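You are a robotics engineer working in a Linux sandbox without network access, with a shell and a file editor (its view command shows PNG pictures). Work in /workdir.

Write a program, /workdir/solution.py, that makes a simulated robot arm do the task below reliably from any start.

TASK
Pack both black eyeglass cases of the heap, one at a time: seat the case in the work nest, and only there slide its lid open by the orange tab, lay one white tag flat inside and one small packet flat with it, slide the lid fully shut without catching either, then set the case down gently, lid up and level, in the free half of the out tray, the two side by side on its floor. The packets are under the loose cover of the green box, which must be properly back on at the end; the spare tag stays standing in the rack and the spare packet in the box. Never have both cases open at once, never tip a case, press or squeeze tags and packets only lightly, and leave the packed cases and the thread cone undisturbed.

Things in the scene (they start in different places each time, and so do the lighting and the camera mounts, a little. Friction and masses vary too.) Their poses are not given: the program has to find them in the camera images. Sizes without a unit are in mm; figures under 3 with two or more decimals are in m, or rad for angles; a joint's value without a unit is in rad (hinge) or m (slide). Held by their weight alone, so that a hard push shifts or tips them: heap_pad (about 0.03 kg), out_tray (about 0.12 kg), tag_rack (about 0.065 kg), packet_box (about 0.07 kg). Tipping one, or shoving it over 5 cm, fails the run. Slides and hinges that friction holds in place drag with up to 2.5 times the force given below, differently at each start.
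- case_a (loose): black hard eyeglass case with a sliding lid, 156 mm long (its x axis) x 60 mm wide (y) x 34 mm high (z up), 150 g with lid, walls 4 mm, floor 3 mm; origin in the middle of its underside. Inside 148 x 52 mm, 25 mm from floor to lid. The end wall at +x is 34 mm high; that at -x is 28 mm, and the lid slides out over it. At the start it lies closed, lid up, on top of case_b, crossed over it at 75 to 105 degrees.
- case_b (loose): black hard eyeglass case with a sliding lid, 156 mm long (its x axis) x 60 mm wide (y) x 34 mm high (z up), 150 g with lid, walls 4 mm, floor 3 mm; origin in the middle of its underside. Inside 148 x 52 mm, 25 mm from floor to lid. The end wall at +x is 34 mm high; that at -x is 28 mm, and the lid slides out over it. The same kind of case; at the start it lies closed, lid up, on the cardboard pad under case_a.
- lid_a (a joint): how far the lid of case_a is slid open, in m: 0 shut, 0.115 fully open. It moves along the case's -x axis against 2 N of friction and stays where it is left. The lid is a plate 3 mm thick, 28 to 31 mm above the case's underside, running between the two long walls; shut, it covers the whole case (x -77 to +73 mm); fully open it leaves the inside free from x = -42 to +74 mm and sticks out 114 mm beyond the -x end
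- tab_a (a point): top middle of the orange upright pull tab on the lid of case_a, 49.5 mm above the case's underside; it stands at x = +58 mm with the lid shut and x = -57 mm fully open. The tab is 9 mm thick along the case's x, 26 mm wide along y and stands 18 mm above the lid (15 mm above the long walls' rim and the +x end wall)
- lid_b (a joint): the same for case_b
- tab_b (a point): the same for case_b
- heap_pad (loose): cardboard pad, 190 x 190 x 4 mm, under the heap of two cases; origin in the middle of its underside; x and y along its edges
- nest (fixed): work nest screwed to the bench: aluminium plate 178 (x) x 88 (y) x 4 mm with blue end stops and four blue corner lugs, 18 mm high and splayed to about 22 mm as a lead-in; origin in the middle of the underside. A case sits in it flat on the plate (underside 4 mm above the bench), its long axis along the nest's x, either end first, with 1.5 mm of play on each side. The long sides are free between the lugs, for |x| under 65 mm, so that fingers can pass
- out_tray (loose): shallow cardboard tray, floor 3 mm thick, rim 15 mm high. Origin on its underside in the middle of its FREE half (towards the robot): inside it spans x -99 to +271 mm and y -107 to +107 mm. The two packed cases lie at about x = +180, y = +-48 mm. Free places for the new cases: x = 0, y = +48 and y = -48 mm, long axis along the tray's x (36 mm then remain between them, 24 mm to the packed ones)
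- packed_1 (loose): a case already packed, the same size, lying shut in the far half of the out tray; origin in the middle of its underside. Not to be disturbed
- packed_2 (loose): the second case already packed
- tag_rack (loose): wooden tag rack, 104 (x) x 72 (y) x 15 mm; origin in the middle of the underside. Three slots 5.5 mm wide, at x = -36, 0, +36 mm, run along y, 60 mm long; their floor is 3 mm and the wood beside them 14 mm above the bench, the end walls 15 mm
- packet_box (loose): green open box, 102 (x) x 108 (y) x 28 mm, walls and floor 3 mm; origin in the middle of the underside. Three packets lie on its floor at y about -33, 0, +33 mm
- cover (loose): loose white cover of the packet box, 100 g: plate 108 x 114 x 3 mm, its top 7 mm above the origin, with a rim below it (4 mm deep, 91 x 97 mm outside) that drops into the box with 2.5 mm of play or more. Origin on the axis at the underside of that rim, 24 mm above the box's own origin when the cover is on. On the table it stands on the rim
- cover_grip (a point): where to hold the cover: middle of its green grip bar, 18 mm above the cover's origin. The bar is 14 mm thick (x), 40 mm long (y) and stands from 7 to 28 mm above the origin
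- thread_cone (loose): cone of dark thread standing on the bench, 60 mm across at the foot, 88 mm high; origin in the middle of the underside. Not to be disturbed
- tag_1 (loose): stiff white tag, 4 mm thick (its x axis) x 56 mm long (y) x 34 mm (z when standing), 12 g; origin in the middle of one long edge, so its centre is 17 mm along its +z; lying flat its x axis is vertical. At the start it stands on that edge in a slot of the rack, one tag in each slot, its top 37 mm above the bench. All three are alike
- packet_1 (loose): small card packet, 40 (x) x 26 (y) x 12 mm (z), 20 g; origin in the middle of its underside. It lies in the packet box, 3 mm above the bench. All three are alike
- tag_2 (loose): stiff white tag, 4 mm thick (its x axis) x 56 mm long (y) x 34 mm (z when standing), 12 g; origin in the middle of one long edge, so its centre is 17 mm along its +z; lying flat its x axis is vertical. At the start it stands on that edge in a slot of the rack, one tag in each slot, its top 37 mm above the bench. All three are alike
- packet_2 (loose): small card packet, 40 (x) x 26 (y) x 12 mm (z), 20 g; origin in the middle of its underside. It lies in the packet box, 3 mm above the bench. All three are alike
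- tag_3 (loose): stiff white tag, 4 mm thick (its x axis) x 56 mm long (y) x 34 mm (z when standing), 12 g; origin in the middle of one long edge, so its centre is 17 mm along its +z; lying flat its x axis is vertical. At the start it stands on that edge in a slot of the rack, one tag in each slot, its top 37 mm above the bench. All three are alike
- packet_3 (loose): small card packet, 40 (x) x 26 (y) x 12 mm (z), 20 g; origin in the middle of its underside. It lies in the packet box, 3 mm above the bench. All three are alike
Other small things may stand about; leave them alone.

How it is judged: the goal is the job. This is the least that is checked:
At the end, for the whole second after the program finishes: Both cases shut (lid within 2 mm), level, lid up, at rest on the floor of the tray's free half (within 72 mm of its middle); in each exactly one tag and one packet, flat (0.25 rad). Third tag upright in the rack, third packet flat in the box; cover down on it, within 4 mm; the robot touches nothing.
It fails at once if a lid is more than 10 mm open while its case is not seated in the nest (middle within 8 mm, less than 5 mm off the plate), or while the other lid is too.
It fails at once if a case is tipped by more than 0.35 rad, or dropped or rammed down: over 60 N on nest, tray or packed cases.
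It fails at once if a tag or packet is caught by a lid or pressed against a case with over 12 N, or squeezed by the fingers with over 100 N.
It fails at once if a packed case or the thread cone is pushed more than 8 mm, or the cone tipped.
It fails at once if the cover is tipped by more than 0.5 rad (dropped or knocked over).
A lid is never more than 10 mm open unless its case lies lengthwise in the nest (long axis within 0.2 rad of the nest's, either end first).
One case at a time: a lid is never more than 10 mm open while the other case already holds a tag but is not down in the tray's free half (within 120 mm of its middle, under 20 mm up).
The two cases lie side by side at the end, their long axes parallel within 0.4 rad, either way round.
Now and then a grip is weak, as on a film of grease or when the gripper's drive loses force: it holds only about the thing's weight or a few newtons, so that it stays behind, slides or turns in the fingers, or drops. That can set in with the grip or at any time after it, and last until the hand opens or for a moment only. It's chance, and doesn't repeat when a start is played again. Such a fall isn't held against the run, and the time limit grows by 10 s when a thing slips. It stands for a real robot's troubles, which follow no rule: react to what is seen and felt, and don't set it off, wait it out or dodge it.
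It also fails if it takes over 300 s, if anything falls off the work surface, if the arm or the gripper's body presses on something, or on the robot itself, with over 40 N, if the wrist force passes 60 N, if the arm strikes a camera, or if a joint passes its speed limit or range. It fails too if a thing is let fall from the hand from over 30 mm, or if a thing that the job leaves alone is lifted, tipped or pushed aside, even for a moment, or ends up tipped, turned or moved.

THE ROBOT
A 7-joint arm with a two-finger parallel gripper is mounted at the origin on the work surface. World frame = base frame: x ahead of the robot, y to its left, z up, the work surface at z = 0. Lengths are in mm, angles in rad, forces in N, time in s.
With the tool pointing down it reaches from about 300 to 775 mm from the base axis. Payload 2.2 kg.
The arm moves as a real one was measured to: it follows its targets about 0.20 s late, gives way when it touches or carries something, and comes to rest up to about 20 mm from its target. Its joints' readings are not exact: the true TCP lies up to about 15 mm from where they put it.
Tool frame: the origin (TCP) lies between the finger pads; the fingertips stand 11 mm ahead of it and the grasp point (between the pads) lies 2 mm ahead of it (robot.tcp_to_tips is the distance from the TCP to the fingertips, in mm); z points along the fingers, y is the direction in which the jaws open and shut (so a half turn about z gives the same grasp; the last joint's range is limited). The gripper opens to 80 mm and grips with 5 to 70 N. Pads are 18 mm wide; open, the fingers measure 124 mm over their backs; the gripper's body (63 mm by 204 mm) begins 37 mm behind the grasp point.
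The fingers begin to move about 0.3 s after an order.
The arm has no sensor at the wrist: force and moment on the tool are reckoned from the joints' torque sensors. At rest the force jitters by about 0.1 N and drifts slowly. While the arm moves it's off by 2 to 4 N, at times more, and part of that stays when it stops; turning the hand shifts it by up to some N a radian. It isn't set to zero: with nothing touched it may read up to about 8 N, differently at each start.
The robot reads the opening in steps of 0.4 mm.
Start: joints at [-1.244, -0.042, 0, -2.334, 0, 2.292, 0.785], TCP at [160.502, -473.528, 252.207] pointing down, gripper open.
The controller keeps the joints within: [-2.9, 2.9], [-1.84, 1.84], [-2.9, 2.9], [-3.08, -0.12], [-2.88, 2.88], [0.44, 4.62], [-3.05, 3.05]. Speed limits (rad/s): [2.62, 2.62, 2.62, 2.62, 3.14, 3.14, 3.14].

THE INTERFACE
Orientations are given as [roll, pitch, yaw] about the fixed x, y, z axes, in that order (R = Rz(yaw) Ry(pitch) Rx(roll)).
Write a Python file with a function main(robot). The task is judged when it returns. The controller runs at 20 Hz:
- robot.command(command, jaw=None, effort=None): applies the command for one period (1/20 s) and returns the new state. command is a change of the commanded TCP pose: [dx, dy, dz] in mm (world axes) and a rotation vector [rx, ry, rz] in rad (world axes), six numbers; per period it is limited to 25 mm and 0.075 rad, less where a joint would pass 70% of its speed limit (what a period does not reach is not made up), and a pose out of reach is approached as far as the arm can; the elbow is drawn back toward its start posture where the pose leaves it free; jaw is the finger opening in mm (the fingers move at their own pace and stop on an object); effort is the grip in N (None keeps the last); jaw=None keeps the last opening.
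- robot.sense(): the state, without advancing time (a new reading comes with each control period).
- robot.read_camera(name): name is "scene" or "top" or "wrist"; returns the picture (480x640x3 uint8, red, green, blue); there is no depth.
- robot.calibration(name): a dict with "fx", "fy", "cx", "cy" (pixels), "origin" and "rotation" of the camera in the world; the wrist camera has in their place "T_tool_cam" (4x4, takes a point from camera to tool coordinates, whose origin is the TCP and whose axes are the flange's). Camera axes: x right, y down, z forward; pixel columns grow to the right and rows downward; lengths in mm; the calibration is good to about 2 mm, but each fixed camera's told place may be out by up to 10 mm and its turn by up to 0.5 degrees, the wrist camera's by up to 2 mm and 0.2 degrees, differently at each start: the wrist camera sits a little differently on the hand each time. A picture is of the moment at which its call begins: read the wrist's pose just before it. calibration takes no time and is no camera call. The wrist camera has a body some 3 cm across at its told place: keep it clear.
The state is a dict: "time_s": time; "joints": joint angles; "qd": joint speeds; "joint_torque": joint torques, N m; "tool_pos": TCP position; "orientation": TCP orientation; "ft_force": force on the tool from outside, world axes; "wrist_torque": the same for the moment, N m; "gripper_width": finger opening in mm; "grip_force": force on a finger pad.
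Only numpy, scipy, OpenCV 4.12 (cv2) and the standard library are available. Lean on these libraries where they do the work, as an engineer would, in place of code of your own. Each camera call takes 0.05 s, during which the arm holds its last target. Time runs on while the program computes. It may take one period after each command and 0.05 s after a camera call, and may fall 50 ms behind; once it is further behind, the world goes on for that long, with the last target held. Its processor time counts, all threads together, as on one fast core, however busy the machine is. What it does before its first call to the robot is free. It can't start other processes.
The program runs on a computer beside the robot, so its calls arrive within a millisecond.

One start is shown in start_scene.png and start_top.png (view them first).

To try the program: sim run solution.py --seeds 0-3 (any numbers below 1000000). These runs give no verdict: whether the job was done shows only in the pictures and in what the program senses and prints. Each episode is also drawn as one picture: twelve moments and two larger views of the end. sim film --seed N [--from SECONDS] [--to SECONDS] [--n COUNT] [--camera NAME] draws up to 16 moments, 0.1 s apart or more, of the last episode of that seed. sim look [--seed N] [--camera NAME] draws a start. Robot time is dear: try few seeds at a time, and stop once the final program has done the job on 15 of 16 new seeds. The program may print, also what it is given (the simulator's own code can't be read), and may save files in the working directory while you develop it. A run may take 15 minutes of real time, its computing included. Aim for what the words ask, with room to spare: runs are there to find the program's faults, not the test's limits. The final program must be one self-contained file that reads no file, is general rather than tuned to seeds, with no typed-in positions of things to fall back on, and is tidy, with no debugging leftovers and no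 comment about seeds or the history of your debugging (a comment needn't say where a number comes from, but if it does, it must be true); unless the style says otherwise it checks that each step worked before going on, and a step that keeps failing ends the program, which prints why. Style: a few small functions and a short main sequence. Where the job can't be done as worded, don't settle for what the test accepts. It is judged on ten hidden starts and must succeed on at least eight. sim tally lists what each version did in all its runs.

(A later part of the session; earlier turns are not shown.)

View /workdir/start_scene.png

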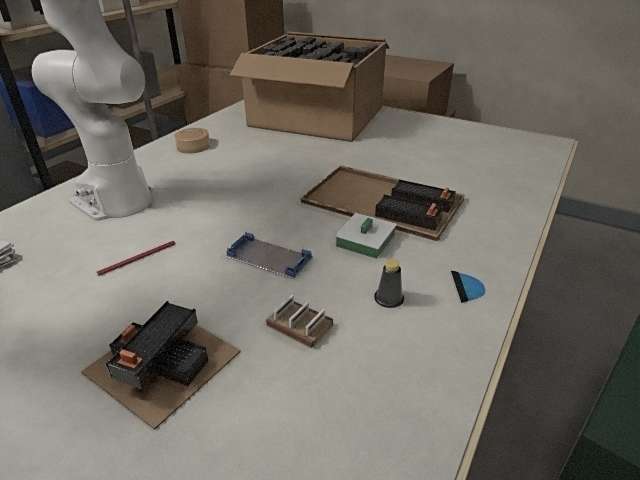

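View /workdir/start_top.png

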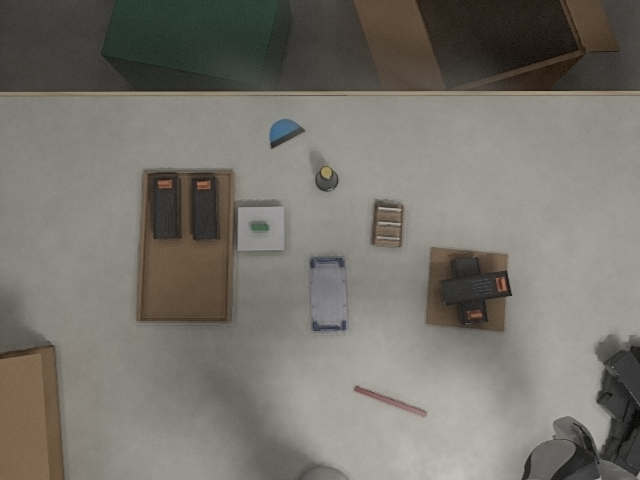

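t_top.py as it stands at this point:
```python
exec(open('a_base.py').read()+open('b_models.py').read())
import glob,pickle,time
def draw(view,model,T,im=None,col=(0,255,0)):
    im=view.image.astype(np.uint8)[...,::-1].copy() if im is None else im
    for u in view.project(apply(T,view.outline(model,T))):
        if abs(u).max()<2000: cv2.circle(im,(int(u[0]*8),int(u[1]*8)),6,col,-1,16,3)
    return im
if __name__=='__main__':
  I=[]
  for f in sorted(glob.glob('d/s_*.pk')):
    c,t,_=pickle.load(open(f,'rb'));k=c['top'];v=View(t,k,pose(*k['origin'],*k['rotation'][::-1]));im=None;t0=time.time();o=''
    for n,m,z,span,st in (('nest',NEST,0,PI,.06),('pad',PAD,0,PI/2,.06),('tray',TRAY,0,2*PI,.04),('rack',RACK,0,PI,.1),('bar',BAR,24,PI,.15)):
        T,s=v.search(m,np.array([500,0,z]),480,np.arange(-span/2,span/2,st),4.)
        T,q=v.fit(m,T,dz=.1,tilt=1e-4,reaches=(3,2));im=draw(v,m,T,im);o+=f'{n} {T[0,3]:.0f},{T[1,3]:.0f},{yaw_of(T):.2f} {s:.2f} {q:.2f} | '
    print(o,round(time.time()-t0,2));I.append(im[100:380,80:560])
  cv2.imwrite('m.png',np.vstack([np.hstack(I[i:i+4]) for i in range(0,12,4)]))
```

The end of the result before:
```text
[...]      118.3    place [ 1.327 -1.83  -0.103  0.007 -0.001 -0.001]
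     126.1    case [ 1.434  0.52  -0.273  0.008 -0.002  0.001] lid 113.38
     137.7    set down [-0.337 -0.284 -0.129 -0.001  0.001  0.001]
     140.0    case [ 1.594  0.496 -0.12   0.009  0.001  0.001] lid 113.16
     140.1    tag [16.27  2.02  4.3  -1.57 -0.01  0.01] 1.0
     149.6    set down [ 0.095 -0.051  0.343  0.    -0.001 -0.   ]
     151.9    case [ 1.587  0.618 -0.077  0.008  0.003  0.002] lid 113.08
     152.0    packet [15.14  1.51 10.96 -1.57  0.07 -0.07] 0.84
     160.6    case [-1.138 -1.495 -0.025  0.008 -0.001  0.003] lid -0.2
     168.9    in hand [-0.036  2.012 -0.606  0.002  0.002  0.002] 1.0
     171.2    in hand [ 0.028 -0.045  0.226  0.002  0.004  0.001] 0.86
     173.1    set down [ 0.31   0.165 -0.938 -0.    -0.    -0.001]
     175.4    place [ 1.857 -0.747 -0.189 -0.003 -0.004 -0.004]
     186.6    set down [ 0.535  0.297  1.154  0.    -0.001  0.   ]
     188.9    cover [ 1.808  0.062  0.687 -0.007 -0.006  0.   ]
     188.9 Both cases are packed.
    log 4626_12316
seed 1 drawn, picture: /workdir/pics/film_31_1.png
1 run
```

View /workdir/pics/film_31_1.png

```bash
cd /workdir; python3 -c "
from t_top import *
np.set_printoptions(precision=2,suppress=True,linewidth=190)
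L=pickle.load(open('d/r_4626_12316.pk','rb'))
for g,s,e,h in L['log']:
    if 24.3<s['time_s']<25.7: print(round(s['time_s'],2),g[:3,3],s['tool_pos'],s['ft_force'],round(s['grip_force'],1),round(s['gripper_width'],1))
"; sim run dev.py --seeds 2-5 | grep -v -E "set down|in hand| case \["
```

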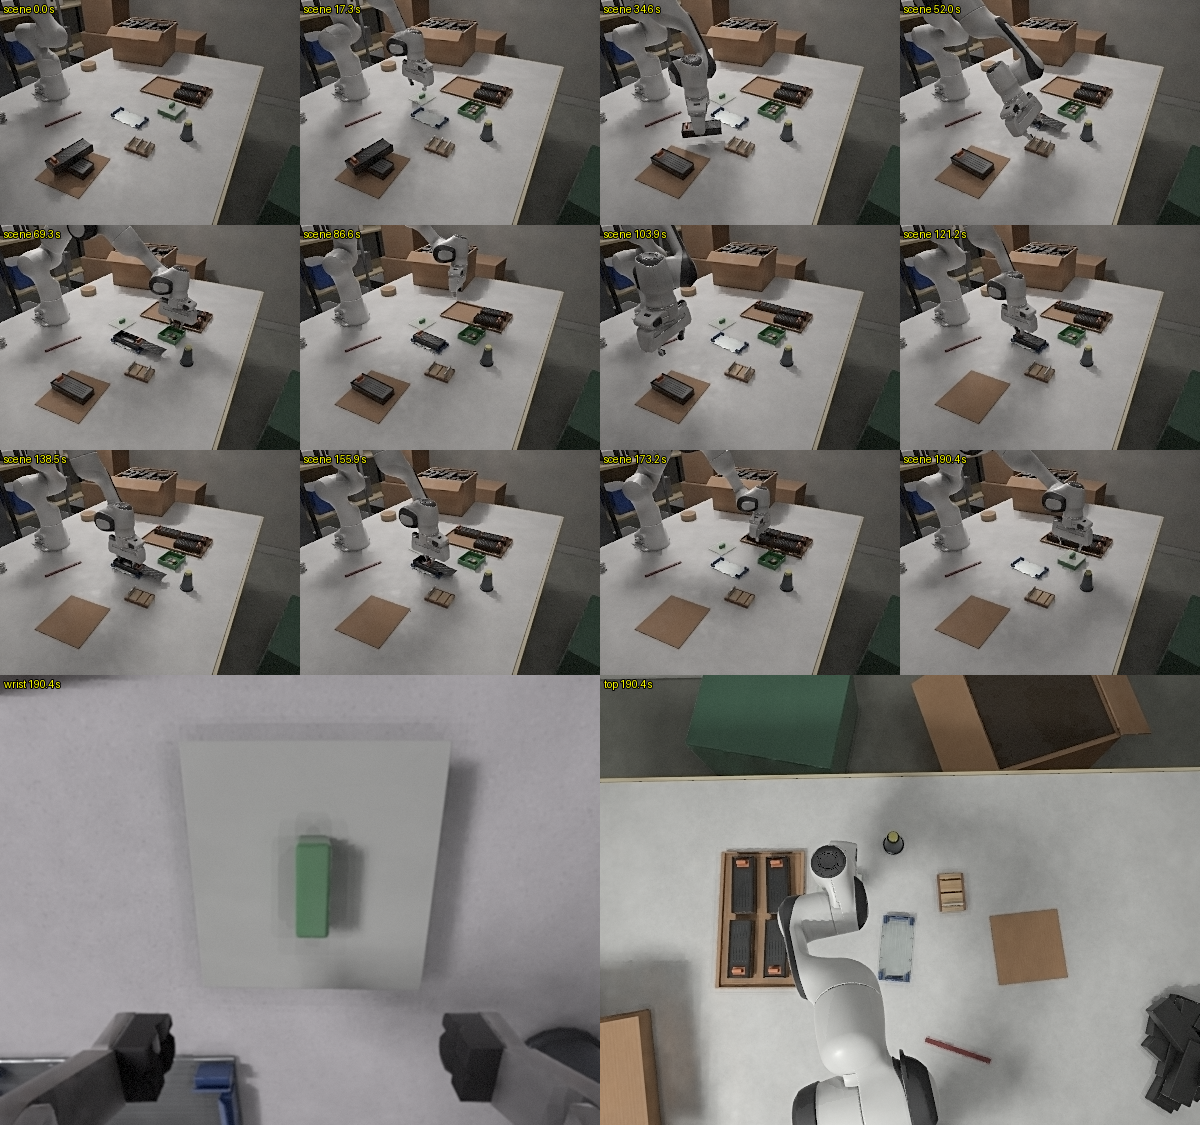

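```text
24.35 [ 484.94 -359.45   73.48] [ 485.48 -359.8    73.97] [-2.43  1.72  0.1 ] 0.0 79.9
24.4 [ 484.94 -359.45   73.48] [ 485.46 -359.78   73.93] [-2.59  2.51 -0.96] 0.0 79.9
24.45 [ 484.94 -359.45   73.48] [ 485.44 -359.78   73.92] [-2.71  2.35 -0.71] 0.0 79.9
24.5 [ 484.94 -359.45   73.48] [ 485.44 -359.77   73.92] [-2.45  2.45 -0.79] 0.0 79.9
24.55 [ 484.94 -359.45   73.48] [ 485.44 -359.77   73.92] [-2.41  2.37 -0.95] 0.0 79.9
24.6 [ 484.94 -359.45   73.48] [ 485.44 -359.77   73.92] [-2.3   2.37 -0.83] 0.0 78.0
24.65 [ 484.94 -359.45   73.48] [ 485.44 -359.77   73.92] [-2.27  2.44 -0.85] 0.0 73.7
24.7 [ 484.94 -359.45   73.48] [ 485.43 -359.77   73.91] [-2.35  2.63 -0.71] 0.0 69.1
24.75 [ 484.94 -359.45   73.48] [ 485.44 -359.77   73.92] [-2.31  2.53 -0.75] 0.0 64.5
24.8 [ 484.94 -359.45   73.48] [ 485.43 -359.77   73.91] [-2.6   2.54 -0.95] 40.1 59.8
24.85 [ 484.94 -359.45   73.48] [ 485.43 -359.77   73.91] [-2.11  2.09 -0.75] 40.0 59.8
24.9 [ 484.94 -359.45   73.48] [ 485.43 -359.77   73.91] [-2.21  2.17 -0.86] 40.0 59.8
24.95 [ 484.94 -359.45   73.48] [ 485.43 -359.77   73.91] [-2.1   2.2  -0.89] 40.0 59.8
25.0 [ 484.94 -359.45   74.11] [ 485.43 -359.77   73.91] [-2.12  2.21 -0.93] 23.2 59.8
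25.05 [ 484.94 -359.45   75.81] [ 485.43 -359.77   73.91] [-2.37  2.28 -0.72] 13.7 59.8
25.1 [ 484.94 -359.45   78.33] [ 485.45 -359.78   73.95] [-2.03  2.27 -1.65] 12.9 59.8
25.15 [ 484.94 -359.45   81.38] [ 485.51 -359.82   74.14] [-2.35  2.36 -1.99] 12.8 59.8
25.2 [ 484.94 -359.45   84.71] [ 485.59 -359.89   74.81] [-2.58  2.83 -1.36] 12.8 59.8
25.25 [ 484.94 -359.45   88.03] [ 485.68 -359.97   76.34] [-2.44  3.64 -2.4 ] 12.8 59.8
25.3 [ 484.94 -359.45   91.08] [ 485.82 -360.1    78.93] [-1.13  2.31 -3.  ] 12.8 59.8
25.35 [ 484.94 -359.45   93.6 ] [ 486.04 -360.3    82.52] [-1.67  2.7  -4.31] 12.8 59.8
25.4 [ 484.94 -359.45   95.31] [ 486.27 -360.51   86.77] [-2.67  0.85 -2.65] 12.8 59.8
25.45 [ 484.94 -359.45   95.94] [ 486.39 -360.63   91.08] [-1.12  2.02 -1.91] 0.0 56.7
25.5 [ 486.39 -360.63   91.08] [ 486.53 -360.77   95.06] [-1.27  2.42 -2.07] 0.0 49.0
25.55 [ 486.39 -360.63   91.08] [ 486.79 -360.97   97.99] [-1.3   1.12 -1.73] 0.0 46.3
25.6 [ 486.39 -360.63   91.08] [ 487.1  -361.2    98.52] [-0.84  1.98 -0.65] 0.0 45.5
25.65 [ 486.39 -360.63   91.08] [ 486.72 -360.91   96.82] [-1.3   1.69 -1.64] 0.0 45.2
seed 2: ran (180.9 s, 1.7 s of it while the program computed)
  peaks (forces smoothed over 0.04 s; joint_speed as a share of its limit): {'wrist_N': 10.89, 'joint_speed': 0.46}
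  printed:
      17.0    cover [ 1.658  0.444 -1.886 -0.    -0.023  0.001]
      33.4    place [-0.39  -0.78  -0.403  0.011 -0.014 -0.006]
      55.0    tag [15.71 -0.    6.05 -1.57  0.01 -0.04] 1.0
      67.2    packet [14.76  1.04 11.42 -1.58  0.05 -0.02] 0.84
      90.7    place [-0.72  -1.921 -0.593 -0.002  0.015 -0.002]
     108.4    place [ 1.085 -1.741  0.105  0.011 -0.007 -0.   ]
     130.0    tag [16.27  2.03  3.8  -1.57 -0.   -0.01] 1.0
     141.7    packet [14.49  1.14 11.16 -1.57  0.06 -0.02] 0.84
     164.8    place [-0.54  -2.445  0.849 -0.004  0.    -0.002]
     179.4    cover [ 2.765  0.753  0.753 -0.004 -0.01  -0.001]
     179.4 Both cases are packed.
    log 4775_12414
seed 3: ran (193.16 s, 2.46 s of it while the program computed)
  peaks (forces smoothed over 0.04 s; joint_speed as a share of its limit): {'wrist_N': 10.95, 'joint_speed': 0.51}
  printed:
      17.4    cover [ 0.686 -0.409 -1.623 -0.015 -0.01  -0.002]
      34.1    place [ 0.933 -1.293  0.213  0.001 -0.001 -0.006]
      56.2    tag [16.07  4.28  4.91 -1.56 -0.   -0.01] 1.0
      68.4    packet [15.24 -0.25 11.43 -1.57  0.04 -0.02] 0.82
      85.3 putting the case in the tray: it slipped from the fingers
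     101.3    place [ 5.474  1.509  0.837  0.004 -0.002 -0.012]
     119.2    place [ 1.083 -1.669  0.071  0.001 -0.008 -0.001]
     141.4    tag [16.09  3.43  4.43 -1.56 -0.01 -0.01] 1.0
     153.7    packet [15.35  0.57 11.83 -1.57  0.07 -0.04] 0.84
     177.0    place [ 3.837  0.695 -0.385  0.     0.001 -0.011]
     191.6    cover [ 1.566  0.156  0.502 -0.006 -0.006 -0.001]
     191.6 Both cases are packed.
    log 4901_12415
seed 4: ran (192.71 s, 2.16 s of it while the program computed)
  peaks (forces smoothed over 0.04 s; joint_speed as a share of its limit): {'wrist_N': 9.74, 'joint_speed': 0.44}
  printed:
      17.4    cover [ 2.139  1.486 -1.472 -0.001 -0.02   0.002]
      33.7    place [ 0.18   0.806 -0.284 -0.011 -0.005  0.009]
      55.1    tag [16.6   4.42  5.02 -1.55 -0.    0.  ] 1.0
      67.5    packet [17.39  0.92 10.64 -1.56  0.07 -0.02] 0.84
      91.5    place [ 0.085 -2.398  0.5   -0.018  0.011 -0.001]
     109.3    place [ 0.928 -1.341 -0.016 -0.011 -0.013  0.007]
     131.2    tag [17.14  4.74  4.07 -1.55 -0.02  0.  ] 1.0
     136.4 laying in the packet: it slipped from the fingers
     140.1    packet [  2.6  -18.45  12.96  -1.32  -0.    -0.  ] 0.0
     142.0    stray [645.12 120.66  16.5    1.59   0.1    0.04] 0.8387096774193549
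     153.4    packet [15.76 -0.4  10.82 -1.57  0.05 -0.02] 0.84
     176.4    place [-0.119 -2.03   2.113  0.004  0.021 -0.002]
     191.2    cover [ 2.919  0.887  0.612 -0.    -0.006  0.   ]
     191.2 Both cases are packed.
    log 4644_12333
seed 5: ran (186.32 s, 1.77 s of it while the program computed)
  peaks (forces smoothed over 0.04 s; joint_speed as a share of its limit): {'wrist_N': 10.77, 'joint_speed': 0.53}
  printed:
      17.3    cover [-0.052  0.001 -1.899 -0.017 -0.017 -0.002]
      34.3    place [ 1.69  -1.43   0.867  0.012 -0.005 -0.003]
      57.3    tag [16.92  4.06  5.03 -1.56  0.   -0.01] 1.0
      69.2    packet [15.52 -0.33 11.62 -1.57  0.04 -0.03] 0.84
      93.6    place [ 2.197 -1.215  0.276 -0.011  0.01  -0.001]
     111.5    place [ 1.409 -1.665 -0.215  0.016 -0.003  0.001]
     134.3    tag [16.23  5.07  4.69 -1.53 -0.01  0.  ] 1.0
     146.4    packet [15.78  0.92 11.38 -1.57  0.02 -0.05] 0.84
     169.6    place [ 1.881 -0.357 -0.36  -0.003  0.006 -0.002]
     184.8    cover [ 1.655 -0.51   0.588 -0.007 -0.004 -0.004]
     184.8 Both cases are packed.
    log 4746_12221
seed 2 drawn, picture: /workdir/pics/film_35_2.png
seed 3 drawn, picture: /workdir/pics/film_35_3.png
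seed 4 drawn, picture: /workdir/pics/film_35_4.png
seed 5 drawn, picture: /workdir/pics/film_35_5.png
4 run
```

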